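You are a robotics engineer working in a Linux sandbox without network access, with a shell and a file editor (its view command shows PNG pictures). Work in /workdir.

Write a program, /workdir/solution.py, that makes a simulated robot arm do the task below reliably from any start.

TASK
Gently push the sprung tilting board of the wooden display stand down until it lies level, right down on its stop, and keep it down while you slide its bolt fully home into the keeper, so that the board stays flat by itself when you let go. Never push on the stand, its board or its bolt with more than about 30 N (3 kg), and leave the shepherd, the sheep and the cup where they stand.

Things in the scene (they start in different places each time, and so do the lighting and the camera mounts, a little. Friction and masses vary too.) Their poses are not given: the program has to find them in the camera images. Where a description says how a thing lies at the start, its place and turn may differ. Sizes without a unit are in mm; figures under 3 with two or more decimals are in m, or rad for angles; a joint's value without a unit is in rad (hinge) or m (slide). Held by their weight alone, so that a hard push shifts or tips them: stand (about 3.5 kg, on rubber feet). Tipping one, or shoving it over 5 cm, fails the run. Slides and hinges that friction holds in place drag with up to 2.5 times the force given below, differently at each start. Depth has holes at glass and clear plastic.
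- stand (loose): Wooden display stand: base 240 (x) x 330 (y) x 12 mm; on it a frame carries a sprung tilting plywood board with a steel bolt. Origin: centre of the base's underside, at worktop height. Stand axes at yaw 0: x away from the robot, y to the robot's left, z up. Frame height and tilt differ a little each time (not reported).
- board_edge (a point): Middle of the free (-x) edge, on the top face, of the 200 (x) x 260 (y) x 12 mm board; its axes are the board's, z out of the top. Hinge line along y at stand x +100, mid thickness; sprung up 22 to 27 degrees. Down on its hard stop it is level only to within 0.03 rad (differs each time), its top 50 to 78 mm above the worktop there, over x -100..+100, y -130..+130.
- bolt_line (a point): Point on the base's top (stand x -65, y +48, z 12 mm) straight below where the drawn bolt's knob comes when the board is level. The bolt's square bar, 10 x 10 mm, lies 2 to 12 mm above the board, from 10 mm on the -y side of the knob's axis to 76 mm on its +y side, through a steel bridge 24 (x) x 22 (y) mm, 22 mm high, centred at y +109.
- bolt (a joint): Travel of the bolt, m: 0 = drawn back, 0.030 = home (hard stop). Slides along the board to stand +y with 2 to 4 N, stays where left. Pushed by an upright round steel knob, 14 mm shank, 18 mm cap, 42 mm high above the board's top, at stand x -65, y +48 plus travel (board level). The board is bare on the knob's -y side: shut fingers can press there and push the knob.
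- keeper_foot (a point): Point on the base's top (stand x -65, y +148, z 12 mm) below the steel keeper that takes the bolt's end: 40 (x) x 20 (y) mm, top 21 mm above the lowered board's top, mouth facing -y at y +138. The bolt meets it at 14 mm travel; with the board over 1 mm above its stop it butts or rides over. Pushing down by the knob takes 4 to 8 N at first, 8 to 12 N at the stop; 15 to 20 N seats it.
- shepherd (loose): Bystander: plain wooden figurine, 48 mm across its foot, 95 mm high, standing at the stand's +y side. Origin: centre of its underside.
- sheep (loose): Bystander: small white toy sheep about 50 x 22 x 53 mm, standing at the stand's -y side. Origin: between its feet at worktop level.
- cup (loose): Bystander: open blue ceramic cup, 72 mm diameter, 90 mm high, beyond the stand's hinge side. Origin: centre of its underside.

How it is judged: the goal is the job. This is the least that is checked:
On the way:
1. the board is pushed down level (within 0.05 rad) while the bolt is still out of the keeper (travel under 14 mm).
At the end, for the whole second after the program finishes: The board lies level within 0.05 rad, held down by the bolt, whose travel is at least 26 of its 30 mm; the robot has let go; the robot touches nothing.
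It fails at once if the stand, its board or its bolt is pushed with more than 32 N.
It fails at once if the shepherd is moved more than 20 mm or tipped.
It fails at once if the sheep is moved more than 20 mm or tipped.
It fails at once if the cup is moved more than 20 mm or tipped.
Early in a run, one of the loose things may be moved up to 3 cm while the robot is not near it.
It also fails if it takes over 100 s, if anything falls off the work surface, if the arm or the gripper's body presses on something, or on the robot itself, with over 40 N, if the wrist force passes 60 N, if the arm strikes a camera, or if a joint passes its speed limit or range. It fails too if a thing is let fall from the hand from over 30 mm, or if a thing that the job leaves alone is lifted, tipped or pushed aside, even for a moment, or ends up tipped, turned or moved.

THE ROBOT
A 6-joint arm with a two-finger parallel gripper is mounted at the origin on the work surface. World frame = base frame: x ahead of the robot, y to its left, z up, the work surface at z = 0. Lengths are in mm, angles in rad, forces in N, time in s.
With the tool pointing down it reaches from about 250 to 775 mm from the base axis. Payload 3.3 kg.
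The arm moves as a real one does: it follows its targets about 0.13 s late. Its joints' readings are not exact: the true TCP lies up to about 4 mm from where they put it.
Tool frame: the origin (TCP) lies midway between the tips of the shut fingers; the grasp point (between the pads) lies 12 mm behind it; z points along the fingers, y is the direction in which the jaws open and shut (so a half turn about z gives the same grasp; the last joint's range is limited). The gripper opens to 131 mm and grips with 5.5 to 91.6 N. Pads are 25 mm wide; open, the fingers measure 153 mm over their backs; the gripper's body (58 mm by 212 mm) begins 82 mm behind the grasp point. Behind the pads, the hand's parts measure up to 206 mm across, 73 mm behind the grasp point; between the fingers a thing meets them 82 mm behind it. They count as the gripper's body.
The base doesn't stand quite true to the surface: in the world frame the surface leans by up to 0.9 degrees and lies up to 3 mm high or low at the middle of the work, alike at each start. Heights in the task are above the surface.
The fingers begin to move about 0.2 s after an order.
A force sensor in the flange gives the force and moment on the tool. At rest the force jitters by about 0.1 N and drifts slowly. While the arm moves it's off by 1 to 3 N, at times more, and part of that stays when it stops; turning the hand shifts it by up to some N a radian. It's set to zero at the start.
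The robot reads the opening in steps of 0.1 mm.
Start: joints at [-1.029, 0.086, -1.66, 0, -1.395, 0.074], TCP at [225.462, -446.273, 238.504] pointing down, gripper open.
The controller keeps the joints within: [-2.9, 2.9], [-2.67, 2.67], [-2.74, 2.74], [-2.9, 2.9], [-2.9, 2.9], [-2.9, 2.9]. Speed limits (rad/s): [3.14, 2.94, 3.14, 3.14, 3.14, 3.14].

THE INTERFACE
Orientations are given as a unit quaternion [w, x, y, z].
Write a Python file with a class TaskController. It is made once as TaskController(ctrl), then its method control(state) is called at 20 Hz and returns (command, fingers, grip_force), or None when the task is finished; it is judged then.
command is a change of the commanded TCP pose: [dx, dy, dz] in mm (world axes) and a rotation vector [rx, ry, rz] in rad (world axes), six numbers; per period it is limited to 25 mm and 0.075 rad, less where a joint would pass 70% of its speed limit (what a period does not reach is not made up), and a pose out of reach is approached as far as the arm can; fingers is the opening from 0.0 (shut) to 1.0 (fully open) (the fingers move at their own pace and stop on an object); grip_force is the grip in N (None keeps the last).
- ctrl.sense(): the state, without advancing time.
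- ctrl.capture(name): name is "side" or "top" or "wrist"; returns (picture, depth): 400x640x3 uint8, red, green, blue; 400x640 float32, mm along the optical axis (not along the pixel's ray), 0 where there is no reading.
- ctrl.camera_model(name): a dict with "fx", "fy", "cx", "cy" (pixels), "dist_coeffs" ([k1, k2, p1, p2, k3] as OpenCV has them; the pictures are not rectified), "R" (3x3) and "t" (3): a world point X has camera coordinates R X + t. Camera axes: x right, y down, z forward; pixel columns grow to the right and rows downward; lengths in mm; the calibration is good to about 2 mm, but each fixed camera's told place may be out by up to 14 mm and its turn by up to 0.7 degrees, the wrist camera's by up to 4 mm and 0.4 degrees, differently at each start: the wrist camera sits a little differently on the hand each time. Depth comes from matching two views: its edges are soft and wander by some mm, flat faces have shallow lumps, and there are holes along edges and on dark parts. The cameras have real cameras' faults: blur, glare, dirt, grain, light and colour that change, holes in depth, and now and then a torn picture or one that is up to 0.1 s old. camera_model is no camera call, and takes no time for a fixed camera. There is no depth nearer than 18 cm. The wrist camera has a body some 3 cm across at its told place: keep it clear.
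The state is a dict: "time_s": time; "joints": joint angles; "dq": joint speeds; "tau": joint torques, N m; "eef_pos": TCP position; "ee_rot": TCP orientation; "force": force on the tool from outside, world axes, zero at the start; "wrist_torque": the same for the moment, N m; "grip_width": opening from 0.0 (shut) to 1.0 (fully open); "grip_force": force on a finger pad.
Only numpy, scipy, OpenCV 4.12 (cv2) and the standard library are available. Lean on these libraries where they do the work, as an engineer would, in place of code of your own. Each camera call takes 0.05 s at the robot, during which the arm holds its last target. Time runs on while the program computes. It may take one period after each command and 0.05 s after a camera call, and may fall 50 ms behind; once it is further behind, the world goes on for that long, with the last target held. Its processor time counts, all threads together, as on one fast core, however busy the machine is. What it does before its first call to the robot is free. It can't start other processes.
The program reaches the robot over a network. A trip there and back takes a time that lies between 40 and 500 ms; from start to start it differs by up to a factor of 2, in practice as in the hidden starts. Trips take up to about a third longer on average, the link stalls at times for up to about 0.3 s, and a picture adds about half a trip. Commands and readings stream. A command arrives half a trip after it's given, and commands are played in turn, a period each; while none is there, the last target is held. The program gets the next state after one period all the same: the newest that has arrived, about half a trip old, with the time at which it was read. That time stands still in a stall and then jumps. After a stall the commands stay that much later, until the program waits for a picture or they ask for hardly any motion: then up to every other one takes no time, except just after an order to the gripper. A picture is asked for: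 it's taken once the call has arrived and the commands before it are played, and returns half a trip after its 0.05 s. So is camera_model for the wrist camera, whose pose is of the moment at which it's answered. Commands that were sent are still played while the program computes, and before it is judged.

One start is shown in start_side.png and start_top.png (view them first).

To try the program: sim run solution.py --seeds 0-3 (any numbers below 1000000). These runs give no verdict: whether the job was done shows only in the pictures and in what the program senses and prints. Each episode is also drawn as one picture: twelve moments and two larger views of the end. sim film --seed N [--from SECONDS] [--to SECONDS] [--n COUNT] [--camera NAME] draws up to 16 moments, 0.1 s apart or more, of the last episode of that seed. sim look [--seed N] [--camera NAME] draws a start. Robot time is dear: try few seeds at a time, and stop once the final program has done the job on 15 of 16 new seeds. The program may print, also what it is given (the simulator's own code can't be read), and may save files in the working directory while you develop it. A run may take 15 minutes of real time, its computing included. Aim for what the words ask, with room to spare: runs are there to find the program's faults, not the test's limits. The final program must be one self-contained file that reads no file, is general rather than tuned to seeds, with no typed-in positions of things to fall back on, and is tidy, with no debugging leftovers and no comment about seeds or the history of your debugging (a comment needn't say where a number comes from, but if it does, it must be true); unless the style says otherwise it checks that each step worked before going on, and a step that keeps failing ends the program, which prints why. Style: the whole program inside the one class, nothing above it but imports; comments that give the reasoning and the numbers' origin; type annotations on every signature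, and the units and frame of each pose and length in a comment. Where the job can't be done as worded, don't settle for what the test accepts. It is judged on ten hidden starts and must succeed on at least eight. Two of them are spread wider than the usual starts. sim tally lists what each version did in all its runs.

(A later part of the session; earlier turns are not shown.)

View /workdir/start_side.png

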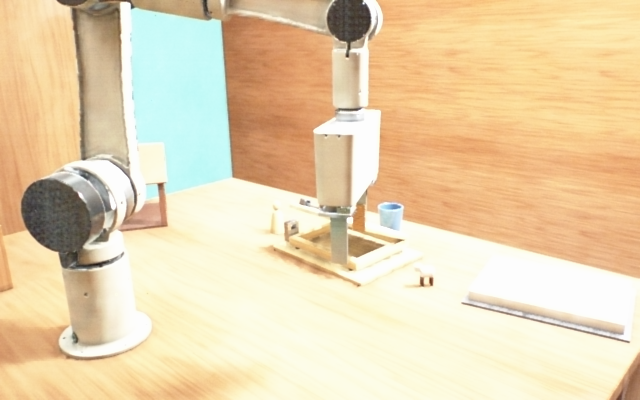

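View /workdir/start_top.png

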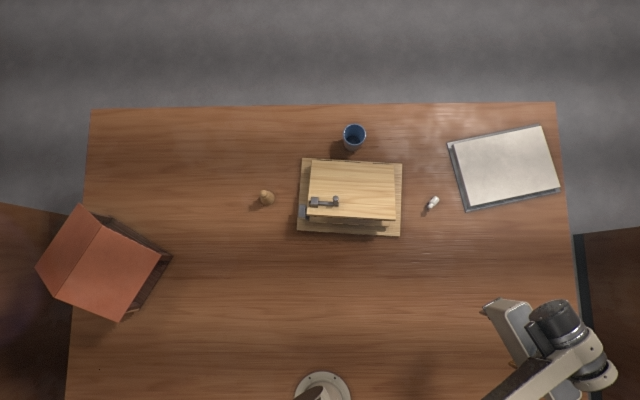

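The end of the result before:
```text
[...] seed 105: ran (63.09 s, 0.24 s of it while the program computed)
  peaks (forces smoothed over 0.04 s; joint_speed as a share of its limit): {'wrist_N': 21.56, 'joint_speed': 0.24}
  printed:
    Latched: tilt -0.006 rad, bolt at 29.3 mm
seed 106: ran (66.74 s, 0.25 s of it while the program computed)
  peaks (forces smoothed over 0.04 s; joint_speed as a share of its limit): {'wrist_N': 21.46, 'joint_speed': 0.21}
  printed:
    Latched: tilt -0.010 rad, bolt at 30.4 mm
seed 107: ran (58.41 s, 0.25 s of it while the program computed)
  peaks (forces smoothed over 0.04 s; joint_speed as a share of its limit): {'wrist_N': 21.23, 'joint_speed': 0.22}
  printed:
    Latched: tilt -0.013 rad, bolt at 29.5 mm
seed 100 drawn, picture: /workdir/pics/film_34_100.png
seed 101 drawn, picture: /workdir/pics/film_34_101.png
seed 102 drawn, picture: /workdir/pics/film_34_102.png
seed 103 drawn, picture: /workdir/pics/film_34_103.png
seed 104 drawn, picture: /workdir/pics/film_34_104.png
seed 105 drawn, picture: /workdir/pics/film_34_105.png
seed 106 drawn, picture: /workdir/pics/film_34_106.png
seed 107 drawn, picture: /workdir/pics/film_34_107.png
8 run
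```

```bash
cd /workdir; sim run solution.py --seeds 108-115 | grep -v drawn; python3 - <<'E'
import cv2,glob,numpy as np
for n,r in enumerate((range(100,108),range(108,116))):
    I=[cv2.resize(cv2.imread(glob.glob(f'pics/film_*_{s}.png')[0])[675:],None,fx=.8,fy=.8,interpolation=cv2.INTER_AREA) for s in r]
    cv2.imwrite(f'pics/end{n}.png',np.vstack([np.hstack(I[i:i+2]) for i in range(0,8,2)]))
E
sim tally; cat solution.py
```

View /workdir/pics/end0.png

View /workdir/pics/end1.png

```text
seed 108: ran (57.73 s, 0.23 s of it while the program computed)
  peaks (forces smoothed over 0.04 s; joint_speed as a share of its limit): {'wrist_N': 19.53, 'joint_speed': 0.29}
  printed:
    Latched: tilt -0.013 rad, bolt at 29.7 mm
seed 109: ran (63.58 s, 0.22 s of it while the program computed)
  peaks (forces smoothed over 0.04 s; joint_speed as a share of its limit): {'wrist_N': 17.55, 'joint_speed': 0.26}
  printed:
    Latched: tilt -0.006 rad, bolt at 29.5 mm
seed 110: ran (54.47 s, 0.23 s of it while the program computed)
  peaks (forces smoothed over 0.04 s; joint_speed as a share of its limit): {'wrist_N': 17.97, 'joint_speed': 0.26}
  printed:
    Latched: tilt 0.030 rad, bolt at 29.6 mm
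seed 111: ran (60.42 s, 0.23 s of it while the program computed)
  peaks (forces smoothed over 0.04 s; joint_speed as a share of its limit): {'wrist_N': 22.05, 'joint_speed': 0.18}
  printed:
    Latched: tilt -0.013 rad, bolt at 30.2 mm
seed 112: ran (59.88 s, 0.11 s of it while the program computed)
  peaks (forces smoothed over 0.04 s; joint_speed as a share of its limit): {'wrist_N': 20.24, 'joint_speed': 0.31}
  printed:
    Latched: tilt 0.010 rad, bolt at 29.4 mm
seed 113: ran (56.84 s, 0.22 s of it while the program computed)
  peaks (forces smoothed over 0.04 s; joint_speed as a share of its limit): {'wrist_N': 19.72, 'joint_speed': 0.23}
  printed:
    Latched: tilt 0.038 rad, bolt at 28.4 mm
seed 114: ran (55.09 s, 0.23 s of it while the program computed)
  peaks (forces smoothed over 0.04 s; joint_speed as a share of its limit): {'wrist_N': 20.89, 'joint_speed': 0.23}
  printed:
    Latched: tilt 0.018 rad, bolt at 29.0 mm
seed 115: ran (59.88 s, 0.24 s of it while the program computed)
  peaks (forces smoothed over 0.04 s; joint_speed as a share of its limit): {'wrist_N': 23.62, 'joint_speed': 0.21}
  printed:
    Latched: tilt -0.011 rad, bolt at 31.1 mm
8 run
version 1, probe0.py: 6 runs, on seeds 0-5; peak wrist force 0 N, highest fall 0 mm, largest shift of a thing to be left alone 0 mm
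version 2, probe1.py: 2 runs, on seeds 0-1; peak wrist force 32 N, highest fall 0 mm, largest shift of a thing to be left alone 0 mm
version 3, probe2.py: 3 runs, on seeds 0-2; peak wrist force 42 N, highest fall 0 mm, largest shift of a thing to be left alone 0 mm
version 4, dbg.py: 4 runs, on seeds 0-3; peak wrist force 39 N, highest fall 0 mm, largest shift of a thing to be left alone 0 mm
version 5, dbg.py: 6 runs, on seeds 3-8; peak wrist force 23 N, highest fall 0 mm, largest shift of a thing to be left alone 0 mm
version 6, fault.py: 2 runs, on seeds 9-10; peak wrist force 21 N, highest fall 0 mm, largest shift of a thing to be left alone 0 mm
version 7, dbg.py: 2 runs, on seeds 3,5; peak wrist force 23 N, highest fall 0 mm, largest shift of a thing to be left alone 0 mm
version 8, f2.py: 1 runs, on seeds 9; peak wrist force 20 N, highest fall 0 mm, largest shift of a thing to be left alone 0 mm
version 9, solution.py as it stands: 16 runs, on seeds 100-115; peak wrist force 25 N, highest fall 0 mm, largest shift of a thing to be left alone 0 mm
from collections import deque
from typing import Any, Generator, Iterator, NamedTuple, Optional

import cv2
import numpy as np
from scipy import ndimage
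from scipy.spatial.transform import Rotation


class TaskController:
    """Presses the stand's board onto its stop and slides its bolt home.

    The fingers press beside the knob, their jaws in line with the bolt. Then the arm
    stands still and the gripper opens, so that the back of one finger drives the knob.
    Dragging with the arm is avoided: in contact its joints stick for several mm when
    they reverse, which turns a sideways move into a hard downward push.

    Units: mm, rad, N, s. Frames:
      world: the robot's base frame.
      stand: origin in the middle of the hinge line, x from the free edge to the hinge,
             y along the bolt towards the keeper, z normal to the worktop.
      board: the stand frame turned about its y axis by the board's tilt.

    Each step is a generator that yields one motion command per control period.
    """

    class Board(NamedTuple):
        """One sighting of the board."""

        hinge: np.ndarray  # origin of the stand frame, world, mm
        axes: np.ndarray  # stand axes as columns, world
        tilt: float  # rad above level
        travel: Optional[float]  # of the bolt, mm; None if the knob gave no depth

    class StepFailed(Exception):
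        """A step's check did not pass; the text says why."""

    # From the task's description.
    PERIOD = 0.05  # s
    FINGER_STROKE = 65.5  # mm per finger, half of the full opening
    BOARD_SIZE = np.array([200.0, 260.0])  # mm, board x and y
    BOARD_TOP = 6.0  # mm, board z: the hinge lies at mid thickness
    KNOB_X = -165.0  # mm, board frame
    KNOB_Y = 48.0  # mm, board frame, bolt drawn
    BOLT_STROKE = 30.0  # mm
    KEEPER_TRAVEL = 14.0  # mm of travel at which the bolt meets the keeper
    LEVEL = 0.05  # rad

    # Lengths along stand y, mm.
    KNOB_TO_PAD = 20.0  # knob's axis to the pushing finger's pad; measured in trials
    STAND_OFF = 38.0  # knob's axis to TCP: leaves 11 mm for camera error after SPREAD
    SPREAD = 7.0  # opening per finger in which friction bends the wrist to a steady state

    # rad about stand x. The trailing finger is set a little lower, so that it carries
    # the load and its friction opposes the push on the knob instead of adding to it.
    ROLL = 0.005

    # Heights of the TCP over a truly level board, stand z, mm. The stop lies within
    # 5 mm (0.03 rad at 165 mm) and the camera may be 4 mm out. Under load the arm stays
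    # up to 6 mm above its target, as measured in trials.
    ABOVE_STOP = 8.0
    BELOW_STOP = -17.0

    FORCE_LIMIT = 27.0  # N in all: give way here, short of the 30 N allowed
    LAST_START = 66.0  # s: even finishing off a half-shot bolt takes over 25 s
    DEADLINE = 92.0  # s: leaves 8 of the 100 s to let go and look

    def __init__(self, ctrl: Any) -> None:
        self.ctrl = ctrl
        self.rng = np.random.default_rng(0)
        self.state = ctrl.sense()
        # Commanded TCP pose, world: position in mm, and orientation.
        self.position = np.array(self.state["eef_pos"], dtype=float)
        self.rotation = Rotation.from_quat(self.state["ee_rot"], scalar_first=True)
        self.spread = self.FINGER_STROKE  # commanded opening per finger, mm
        self.readings = deque([self.state], maxlen=10)
        self.tare = np.zeros(3)  # force reading with the hand free, world, N
        self.fresh = True  # False while the link is stalled
        self.script = self._run()

    def control(self, state: dict) -> Optional[tuple[np.ndarray, float, float]]:
        self.fresh = state["time_s"] > self.state["time_s"]
        self.state = state
        if self.fresh:
            self.readings.append(state)
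        command = next(self.script, None)
        if command is None:
            return None
        # 40 N is well above friction and drag, so the fingers follow their orders.
        return command, self.spread / self.FINGER_STROKE, 40.0

    # ------------------------------------------------------------------ the job

    def _run(self) -> Iterator[np.ndarray]:
        """Find the stand, then latch it and look again until it is seen latched."""
        try:
            board = yield from self._sight("top", None)
            board = yield from self._survey(board)
            while not self._is_latched(board):
                seen = f"tilt {board.tilt:.3f} rad, bolt at {board.travel:.1f} mm"
                if self.state["time_s"] > self.LAST_START:
                    raise self.StepFailed(f"no time for another attempt ({seen})")
                if board.tilt > 2 * self.LEVEL and board.travel > self.KEEPER_TRAVEL - 2:
                    raise self.StepFailed(f"the bolt would land on the keeper ({seen})")
                yield from self._approach(board)
                try:
                    spring = yield from self._press(board)
                    yield from self._ease(board, spring)
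                    yield from self._slide(board, spring)
                except self.StepFailed as failure:
                    print(f"Attempt broken off: {failure}")
                yield from self._let_go(board)
                board = yield from self._look(board, 170.0)
            print(f"Latched: tilt {board.tilt:.3f} rad, bolt at {board.travel:.1f} mm")
        except self.StepFailed as failure:
            print(f"Giving up: {failure}")

    def _is_latched(self, board: Board) -> bool:
        """Level and home, allowing 0.01 rad and 2.5 mm for the error of the sighting."""
        return abs(board.tilt) < self.LEVEL + 0.01 and board.travel > self.BOLT_STROKE - 2.5

    def _survey(self, board: Board) -> Generator[np.ndarray, None, Board]:
        """Look until two wrist views agree: the stand may be moved early in the run."""
        board = yield from self._look(board, 225.0)  # high enough for a 5 cm surprise
        for _ in range(4):
            before = board
            board = yield from self._look(board, 150.0)
            # 5 mm is more than two views of a stand at rest differ by.
            shift = self._over_board(board, 0.0) - self._over_board(before, 0.0)
            if np.linalg.norm(shift) < 5.0:
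                return board
        raise self.StepFailed("successive views of the stand do not agree")

    def _look(self, board: Board, height: float) -> Generator[np.ndarray, None, Board]:
        """Sight the board with the TCP `height` mm (stand z) over the board's centre."""
        self.spread = self.FINGER_STROKE  # open fingers leave the view free
        # At stand x -150 mm the whole board lies in the rows that the hand doesn't hide.
        place = np.array([-150.0, 10.0, height + 100.0 * np.sin(board.tilt)])
        yield from self._move(board.hinge + board.axes @ place, self._hand(board), 220.0)
        yield from self._wait(0.4)  # the arm lags 0.13 s and a picture may be 0.1 s old
        return (yield from self._sight("wrist", board))

    def _approach(self, board: Board) -> Iterator[np.ndarray]:
        """Shut the fingers, hover 18 mm over the board, and zero the force there."""
        self.spread = 0.0
        hover = self._over_board(board, -self.KNOB_X * board.tilt + 18.0)  # world, mm
        yield from self._move(hover, self._hand(board), 80.0)
        for _ in range(10):
            yield from self._wait(0.3)
            arrived = np.linalg.norm(self.state["eef_pos"] - hover) < 3.0
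            if arrived and self.state["grip_width"] < 0.02:
                yield from self._wait(0.5)
                self.tare = np.median([r["force"] for r in self.readings], axis=0)
                return
        raise self.StepFailed("the shut fingers did not arrive over the board")

    def _press(self, board: Board) -> Generator[np.ndarray, None, float]:
        """Follow the board's arc onto its stop; returns the spring's force, N."""
        height = -self.KNOB_X * board.tilt + 18.0  # mm along the arc
        while height > self.ABOVE_STOP:
            if self._force(board)[2] > 17.0:  # the spring alone takes 12 N at most
                raise self.StepFailed("the board is blocked above its stop")
            height -= np.clip(3.0 * (height - self.ABOVE_STOP), 3.0, 20.0) * self.PERIOD
            # Spreading shifts the wrist; let that happen while the board still yields.
            self.spread = np.interp(height, [self.ABOVE_STOP, 50.0], [self.SPREAD, 0.0])
            yield self._step(self._over_board(board, height))
        yield from self._wait(1.0)

        # On the stop the force grows by about 10 N/mm (measured) and is felt some 0.5 s
        # late, so stopping from 0.9 mm/s at 3 N over the spring ends 5 to 7 N over it.
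        presses = deque([self._force(board, 10)[2]], maxlen=80)  # 4 s of descent, N
        seated = 0
        while seated < 15:  # periods for which the force must last
            force = self._force(board)
            # The spring takes 8 N at least, even if a half-shot bolt keeps it from being felt.
            spring = max(float(np.median(presses)), 8.0)
            if force[2] > spring + 3.0:
                seated += 1
            elif self.fresh:
                seated = 0
                presses.append(force[2])
                height -= 0.9 * self.PERIOD
            if height < self.BELOW_STOP:
                raise self.StepFailed("the board's stop was not felt")
            if np.linalg.norm(force) > self.FORCE_LIMIT:
                raise self.StepFailed("too much force while seating the board")
            yield self._step(self._over_board(board, height))
        return spring

    def _ease(self, board: Board, spring: float) -> Iterator[np.ndarray]:
        """Raise the target within the joints' stiction, which leaves the board seated.

        After the descent the joints are on the point of slipping further down, and a
        sideways load would wedge the fingers in. In trials the arm only began to rise
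        once its target had gone up by about 5 mm.
        """
        for _ in range(40):  # 4 mm at 2 mm/s
            if self._force(board)[2] < spring + 2.5:
                break
            yield self._step(self.position + board.axes[:, 2] * 2.0 * self.PERIOD)
        yield from self._wait(0.6)

    def _slide(self, board: Board, spring: float) -> Iterator[np.ndarray]:
        """Open the gripper until the bolt is felt on its stop, keeping the board down."""
        # Places of the pushing finger's pad, stand y, mm.
        touch = self.KNOB_Y + board.travel - self.KNOB_TO_PAD
        home = touch + self.BOLT_STROKE - board.travel
        doubt = 7.0  # mm by which both may be out, until the knob has been felt
        touched = False
        pad_offset = self._pad_load(10) - self._force(board, 10)[2]
        history = deque(maxlen=50)  # 2.5 s of two measures of the push on the knob, N
        while self.state["time_s"] < self.DEADLINE:
            if not self.fresh:  # never push on blind
                yield np.zeros(6)
                continue
            force, pads = self._force(board), self._pad_load()
            finger = (self.state["eef_pos"] - board.hinge) @ board.axes[:, 1]
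            finger += self.state["grip_width"] * self.FINGER_STROKE

            # Pad load beyond the downward force comes from the knob: 2 N or more.
            on_knob = self._pad_load(5) - self._force(board, 5)[2] - pad_offset > 1.1
            if on_knob and not touched and abs(finger - touch) < doubt:
                home += finger - touch
                touched, touch, doubt = True, finger, 3.0

            # The hard stop shows as a step in the sideways force or in the pad load. Both
            # are taken against the press: the trailing finger's friction about equals it
            # (measured), so a slip of the arm, which lowers all three, makes no step.
            history.append((force[2] - force[1], pads - force[2]))
            rise = np.max(history[-1] - np.median(history, axis=0))
            if rise > 3.0 and finger > max(home - doubt, touch + doubt):  # not the first touch
                return
            if np.linalg.norm(force) > self.FORCE_LIMIT:
                raise self.StepFailed("too much force while sliding the bolt")
            if finger > home + doubt + 2.0:  # the wrist yields up to 2 mm before the step shows
                raise self.StepFailed("the bolt's stop was not felt")

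            # The fingers answer nearly 1 s late, so they go slowly where force can build:
            # until they slip on the wood, near the bolt's stop, and under a high load.
            speed = np.clip(min(0.7 * (self.spread - self.SPREAD), home - doubt - finger), 0.6, 2.5)
            speed = min(speed, np.interp(np.linalg.norm(force), [19.0, 25.0], [2.5, 0.2]))  # mm/s
            self.spread = min(self.spread + speed * self.PERIOD, self.FINGER_STROKE)

            # Hold the press 1.5 to 5 N over the spring's force: seated, with little friction.
            lift = np.interp(force[2] - spring, [0.0, 1.5, 5.0, 9.0], [-0.8, 0.0, 0.0, 1.5])  # mm/s
            yield self._step(self.position + board.axes[:, 2] * lift * self.PERIOD)
        raise self.StepFailed("time ran out while sliding the bolt")

    def _let_go(self, board: Board) -> Iterator[np.ndarray]:
        """Back off the knob and rise slowly, so that an unlatched board follows gently."""
        for _ in range(12):
            self.spread = max(self.spread - 0.5, 0.0)
            yield self._step(self.position + board.axes[:, 2] * 0.8)
        # The sprung board stands up to 85 mm higher here (165 mm at 27 degrees).
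        yield from self._move(self.position + board.axes[:, 2] * 100.0, self.rotation, 60.0)

    # ------------------------------------------------------------ motion and touch

    def _over_board(self, board: Board, height: float) -> np.ndarray:
        """The pressing point (world, mm) when it is `height` mm up its arc from level."""
        point = [self.KNOB_X, self.KNOB_Y + board.travel - self.STAND_OFF, self.BOARD_TOP]
        swing = Rotation.from_euler("y", height / -self.KNOB_X)
        return board.hinge + board.axes @ swing.apply(point)

    def _hand(self, board: Board) -> Rotation:
        """Tool orientation, world: down, jaws along the bolt, camera on the hinge's side."""
        return Rotation.from_matrix(board.axes) * Rotation.from_euler("x", np.pi + self.ROLL)

    def _step(self, position: np.ndarray, rotation: Optional[Rotation] = None) -> np.ndarray:
        """The command that takes the target to the given pose (world, mm)."""
        rotation = self.rotation if rotation is None else rotation
        command = np.r_[position - self.position, (rotation * self.rotation.inv()).as_rotvec()]
        self.position, self.rotation = position, rotation
        return command

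    def _move(self, goal: np.ndarray, rotation: Rotation, speed: float) -> Iterator[np.ndarray]:
        """Ease along a line to a pose (world, mm) at a mean of `speed` mm/s or 0.6 rad/s."""
        start, start_rotation = self.position, self.rotation
        turn = (rotation * start_rotation.inv()).as_rotvec()
        duration = max(np.linalg.norm(goal - start) / speed, np.linalg.norm(turn) / 0.6, 0.7)
        phases = np.linspace(0.0, np.pi, round(duration / self.PERIOD) + 1)[1:]
        for share in (1.0 - np.cos(phases)) / 2.0:
            yield self._step(start + share * (goal - start),
                             Rotation.from_rotvec(share * turn) * start_rotation)

    def _wait(self, seconds: float) -> Iterator[np.ndarray]:
        for _ in range(round(seconds / self.PERIOD)):
            yield np.zeros(6)

    def _force(self, board: Board, count: int = 3) -> np.ndarray:
        """Force on the tool (stand axes, N): the median of the last `count` readings."""
        forces = [r["force"] for r in self.readings][-count:]
        return (np.median(forces, axis=0) - self.tare) @ board.axes

    def _pad_load(self, count: int = 3) -> float:
        """Load on both fingers together (N): the median of the last `count` readings."""
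        return 2.0 * float(np.median([r["grip_force"] for r in self.readings][-count:]))

    # ---------------------------------------------------------------------- vision

    def _sight(self, camera: str, before: Optional[Board]) -> Generator[np.ndarray, None, Board]:
        """Find the board in depth, which changing light leaves alone; retry bad pictures."""
        for _ in range(5):
            # mm off a plane: flat faces are lumpier from the distant top camera.
            tolerance = 6.0 if camera == "top" else 3.0
            board = self._find_board(self._cloud(camera), tolerance, before)
            if board is not None:
                return board
            yield from self._wait(0.2)
        raise self.StepFailed(f"the {camera} camera does not show the board and its bolt")

    def _cloud(self, camera: str) -> np.ndarray:
        """A point (world, mm) for each pixel, NaN where there is no usable depth."""
        _, depth = self.ctrl.capture(camera)
        model = self.ctrl.camera_model(camera)
        matrix = np.array([[model["fx"], 0, model["cx"]], [0, model["fy"], model["cy"]], [0, 0, 1]])
        pixels = np.dstack(np.indices(depth.shape, dtype=np.float32)[::-1])
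        rays = cv2.undistortPoints(pixels.reshape(-1, 1, 2), matrix, np.array(model["dist_coeffs"]))
        points = np.dstack([rays.reshape(pixels.shape) * depth[..., None], depth])
        points[depth < 205.0] = np.nan  # holes, and the fingers in the wrist view
        return (points - model["t"]) @ model["R"]

    def _find_board(self, cloud: np.ndarray, tolerance: float,
                    before: Optional[Board]) -> Optional[Board]:
        """Pick the raised flat patch of the board's size out of a cloud (world, mm)."""
        in_reach = np.hypot(cloud[..., 0], cloud[..., 1]) < 1000.0
        low = cloud[in_reach & (np.abs(cloud[..., 2]) < 35.0)]
        if len(low) < 1000:
            return None
        worktop, up = self._fit_plane(low, tolerance)
        # The board's top lies 50 to 170 mm over the worktop, the stand's base only 12.
        height = (cloud - worktop) @ up
        blobs, _ = ndimage.label(in_reach & (height > 35.0) & (height < 200.0))
        # The board covers about 5000 pixels in the top view and more in the wrist view.
        for label in np.flatnonzero(np.bincount(blobs.ravel())[1:] > 2000) + 1:
            blob = blobs == label
            origin, normal = self._fit_plane(cloud[blob], tolerance)
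            # The board's slope gives the hinge's direction; a level board keeps the old.
            along = np.cross(up, normal)
            if not 0.3 < np.linalg.norm(along) < 0.53:  # sines of 22..27 degrees, +-5
                if before is None:
                    continue
                along = before.axes[:, 1] - up * (before.axes[:, 1] @ up)
            along /= np.linalg.norm(along)
            face_axes = np.column_stack([np.cross(along, normal), along, normal])
            local = (cloud - origin) @ face_axes  # board axes, mm from the fitted origin
            patches, _ = ndimage.label(blob & (np.abs(local[..., 2]) < tolerance))
            face = local[patches == np.bincount(patches.ravel())[1:].argmax() + 1]
            edges = np.array([self._edges(face, axis) for axis in (0, 1)])
            # Soft depth edges make the board look up to three tolerances too small.
            if np.abs(np.ptp(edges, axis=1) - self.BOARD_SIZE).max() > 5.0 * tolerance:
                continue
            hinge = np.r_[edges.mean(axis=1), -self.BOARD_TOP] + [self.BOARD_SIZE[0] / 2, 0, 0]
            travel = self._bolt_travel(local - hinge)
            if travel is None and before is not None:  # only the first, far view may miss it
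                continue
            axes = np.column_stack([np.cross(along, up), along, up])
            tilt = float(np.arcsin(normal @ axes[:, 0]))
            return self.Board(origin + face_axes @ hinge, axes, tilt, travel)
        return None

    def _fit_plane(self, points: np.ndarray, tolerance: float) -> tuple[np.ndarray, np.ndarray]:
        """Point (world, mm) and upward normal of the main plane: RANSAC, then refitted."""
        points = points[self.rng.integers(len(points), size=4000)]
        a, b, c = points[:300].reshape(3, 100, 3)
        normals = np.cross(b - a, c - a)
        distances = np.abs(points @ normals.T - np.sum(normals * a, axis=1))
        votes = distances < tolerance * np.linalg.norm(normals, axis=1)
        inliers = points[votes[:, votes.sum(axis=0).argmax()]]
        for _ in range(3):
            origin = inliers.mean(axis=0)
            normal = np.linalg.eigh(np.cov(inliers.T))[1][:, 0]
            inliers = points[np.abs((points - origin) @ normal) < tolerance]
        return origin, normal * np.copysign(1.0, normal[2])

    @staticmethod
    def _edges(face: np.ndarray, axis: int) -> tuple[float, float]:
        """Both ends (mm) of a face along a board axis: medians over strips 8 mm wide."""
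        names, strips = np.unique(face[:, 1 - axis] // 8.0, return_inverse=True)
        lows, highs, _, _ = ndimage.extrema(face[:, axis], strips, np.arange(len(names)))
        return float(np.median(lows)), float(np.median(highs))

    def _bolt_travel(self, points: np.ndarray) -> Optional[float]:
        """Travel (mm) read from the knob's cap among `points` (board frame, mm)."""
        x, y, z = np.moveaxis(points - [self.KNOB_X, self.KNOB_Y, self.BOARD_TOP], -1, 0)
        # Only the cap stands 42 mm high; the bridge, next in height, reaches 22 mm.
        cap = y[(np.abs(x) < 16.0) & (y > -16.0) & (y < 46.0) & (np.abs(z - 42.0) < 6.0)]
        if len(cap) < 40:
            return None
        return float(np.percentile(cap, [5, 95]).mean())  # the rim is less upset by holes
```

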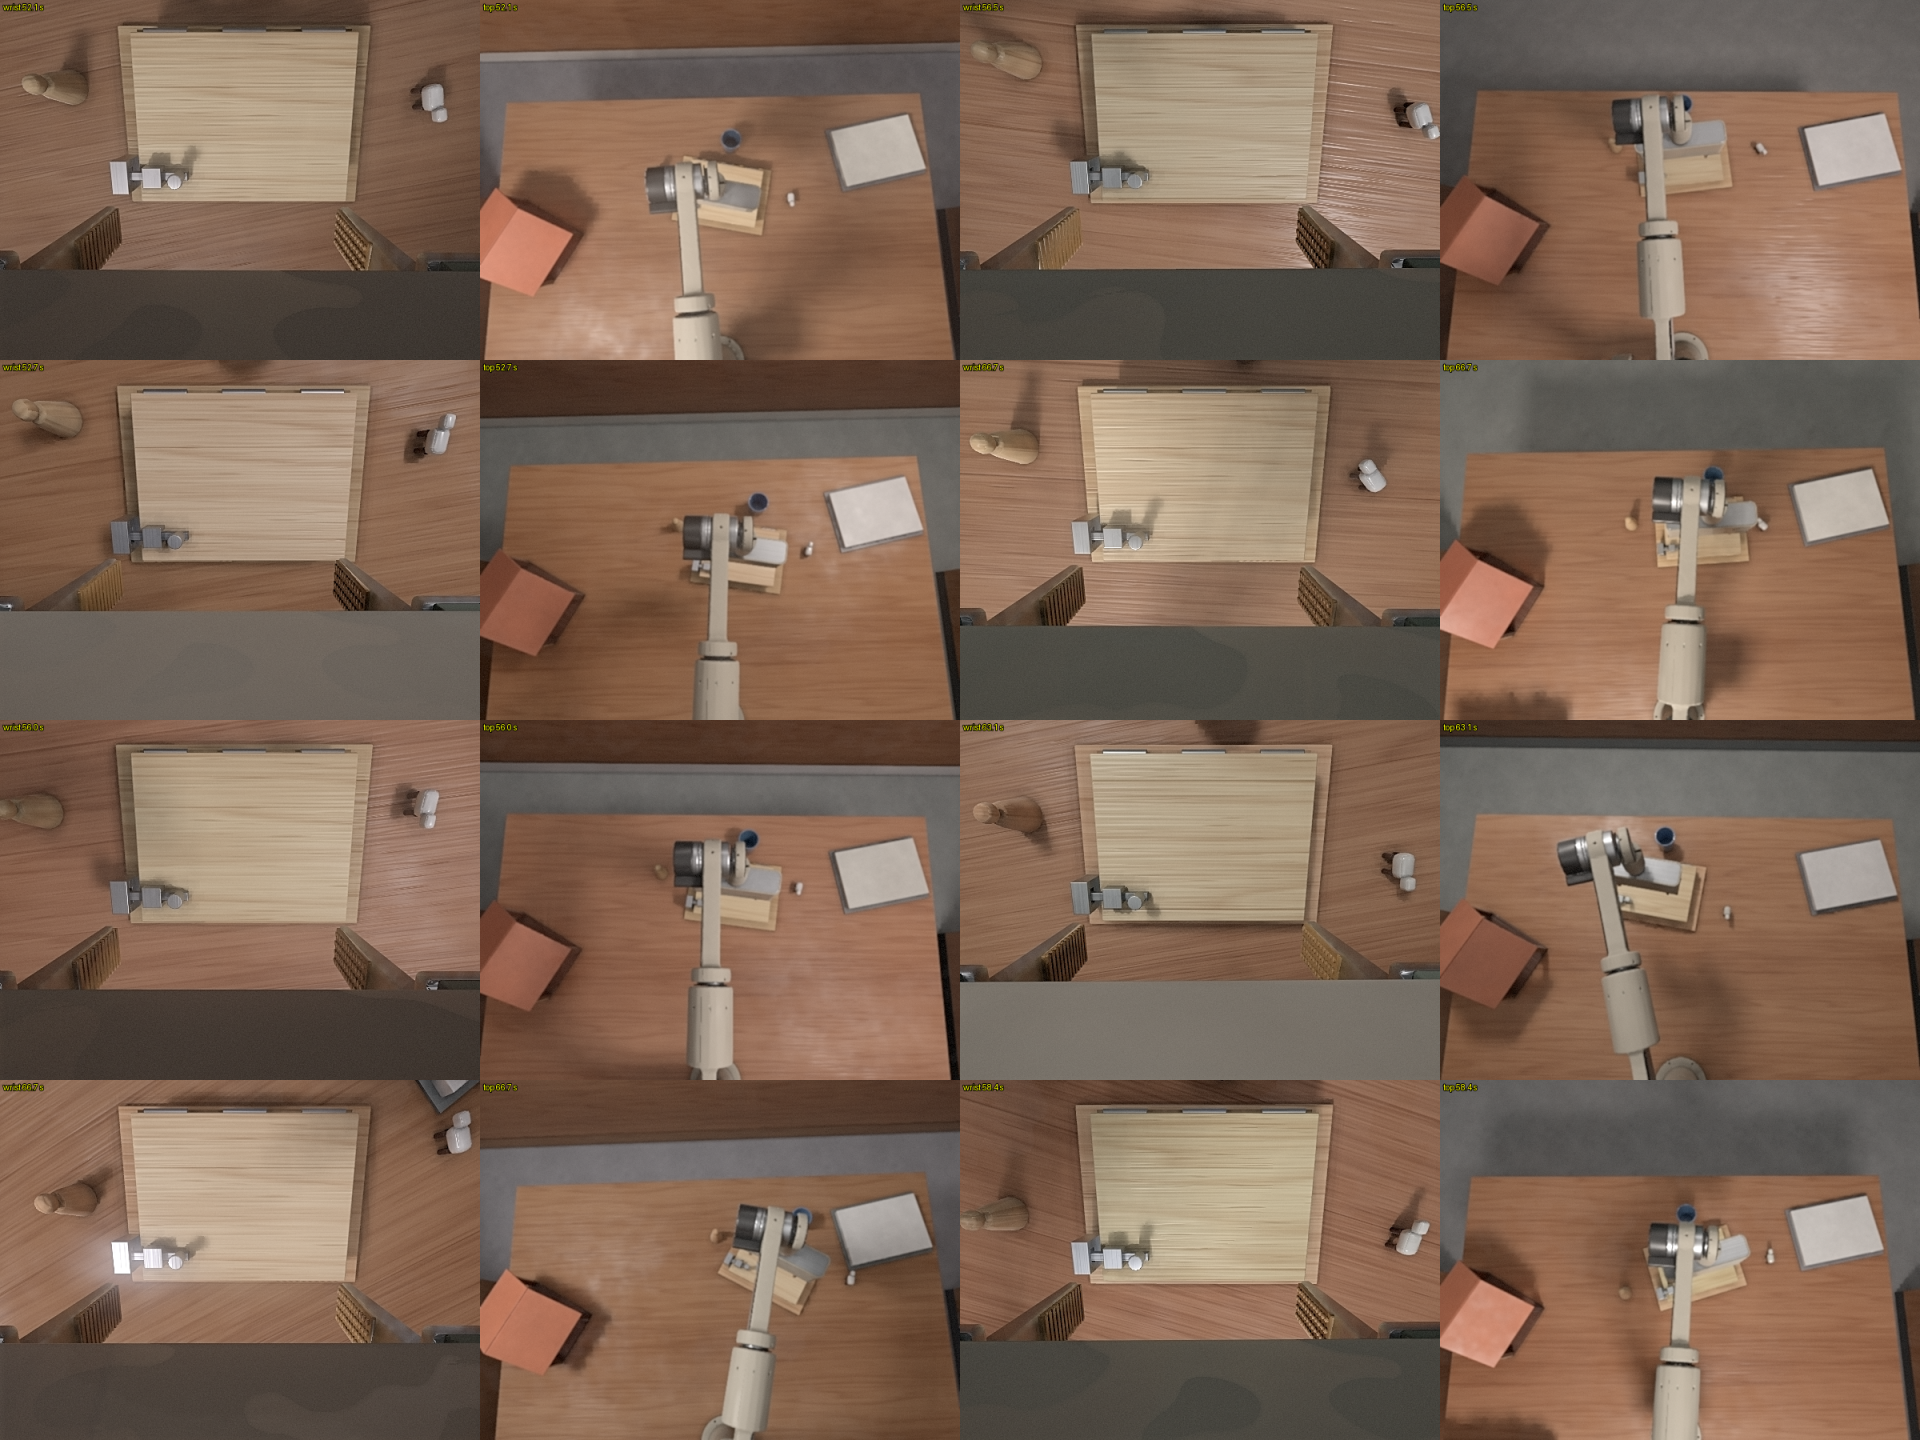

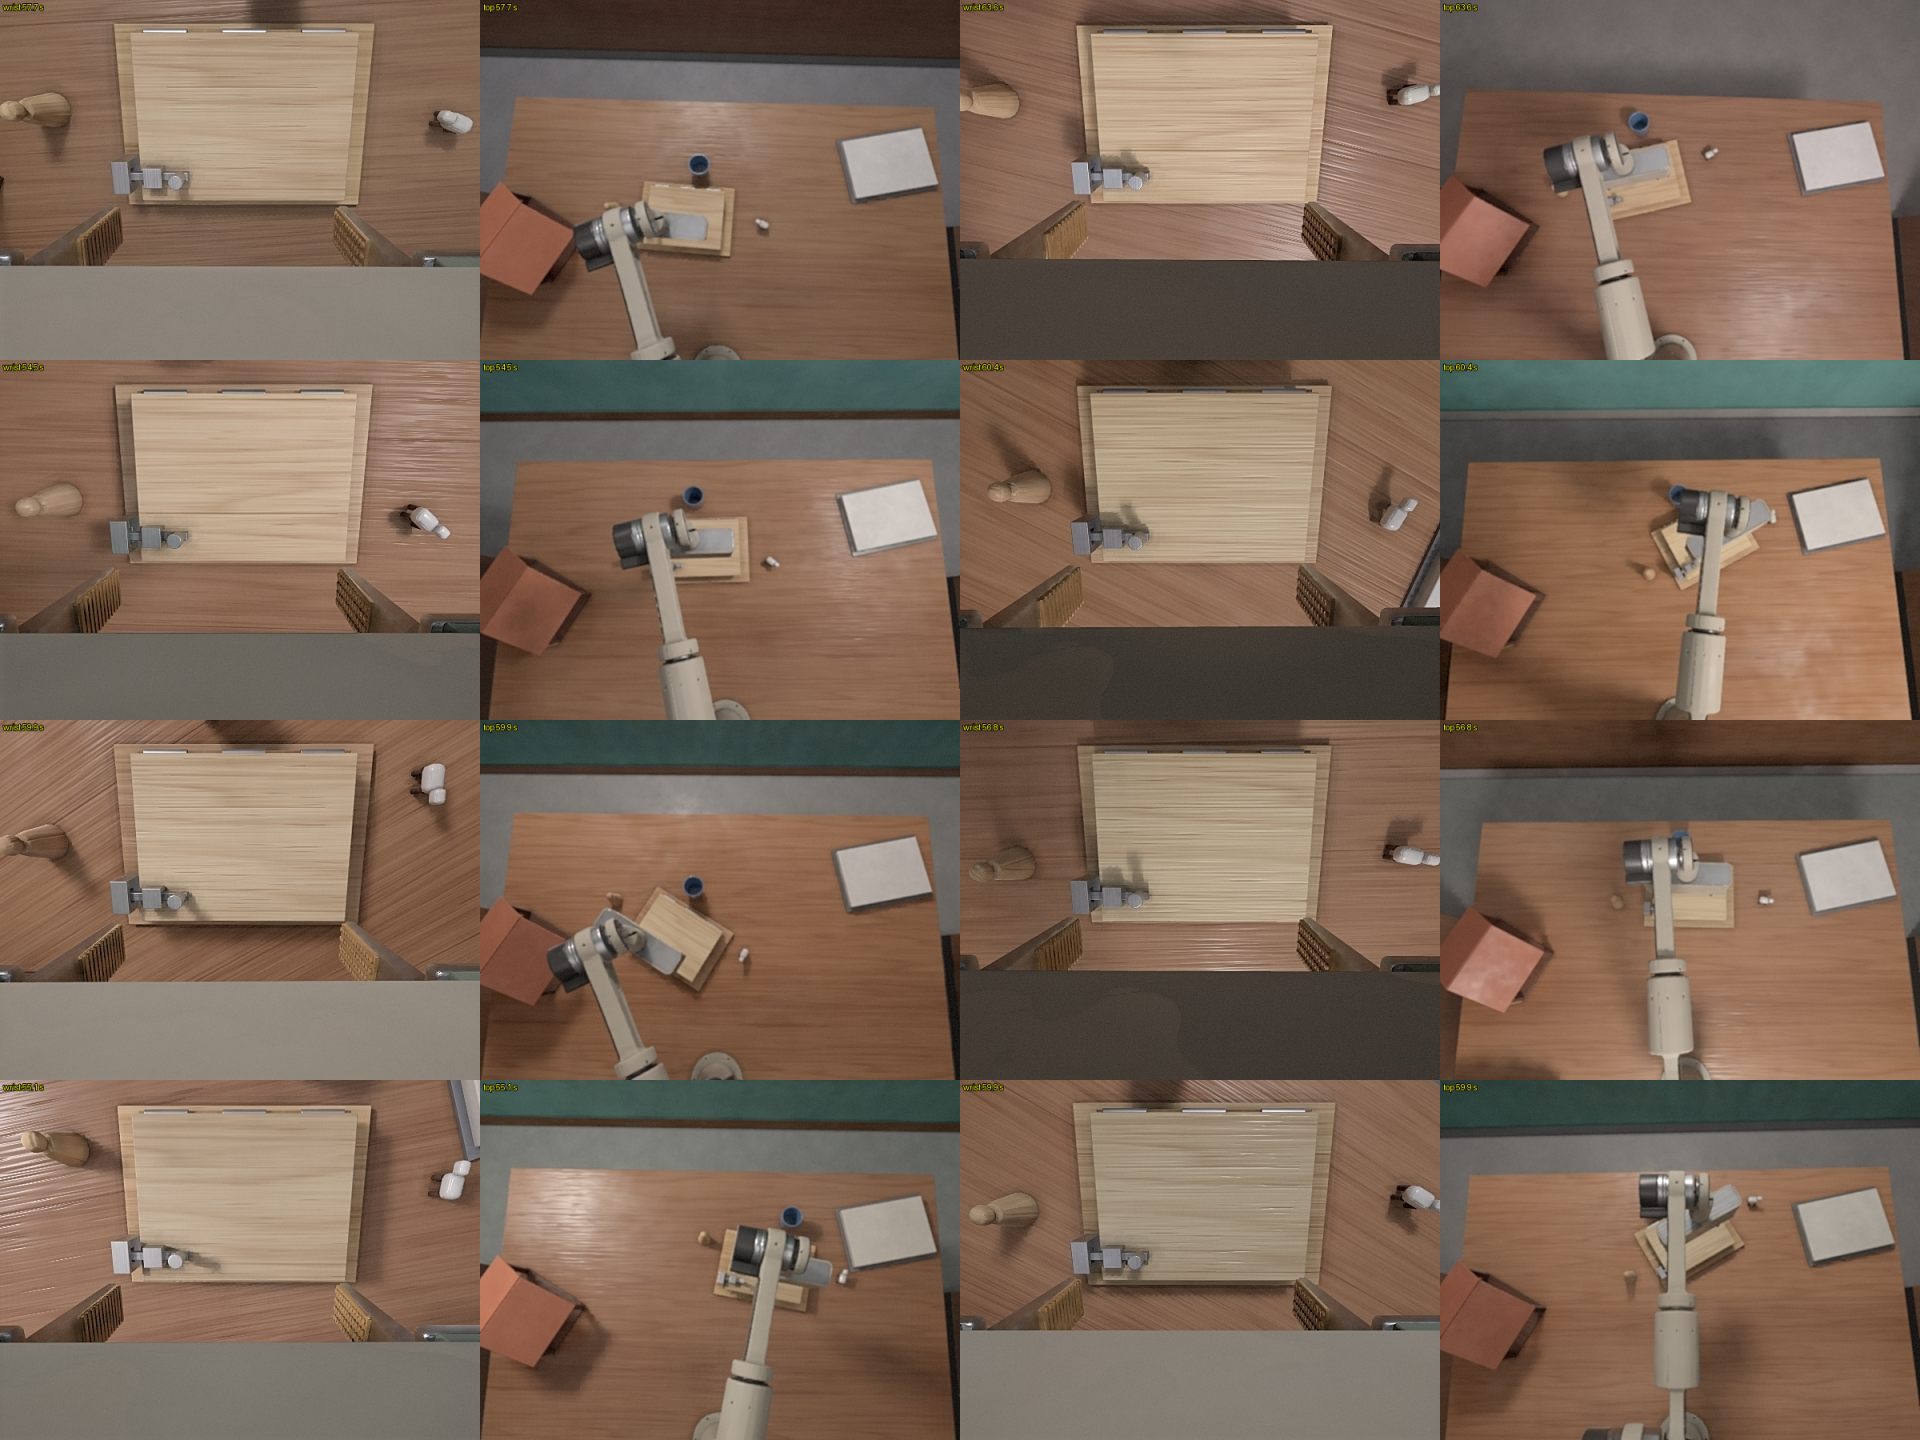

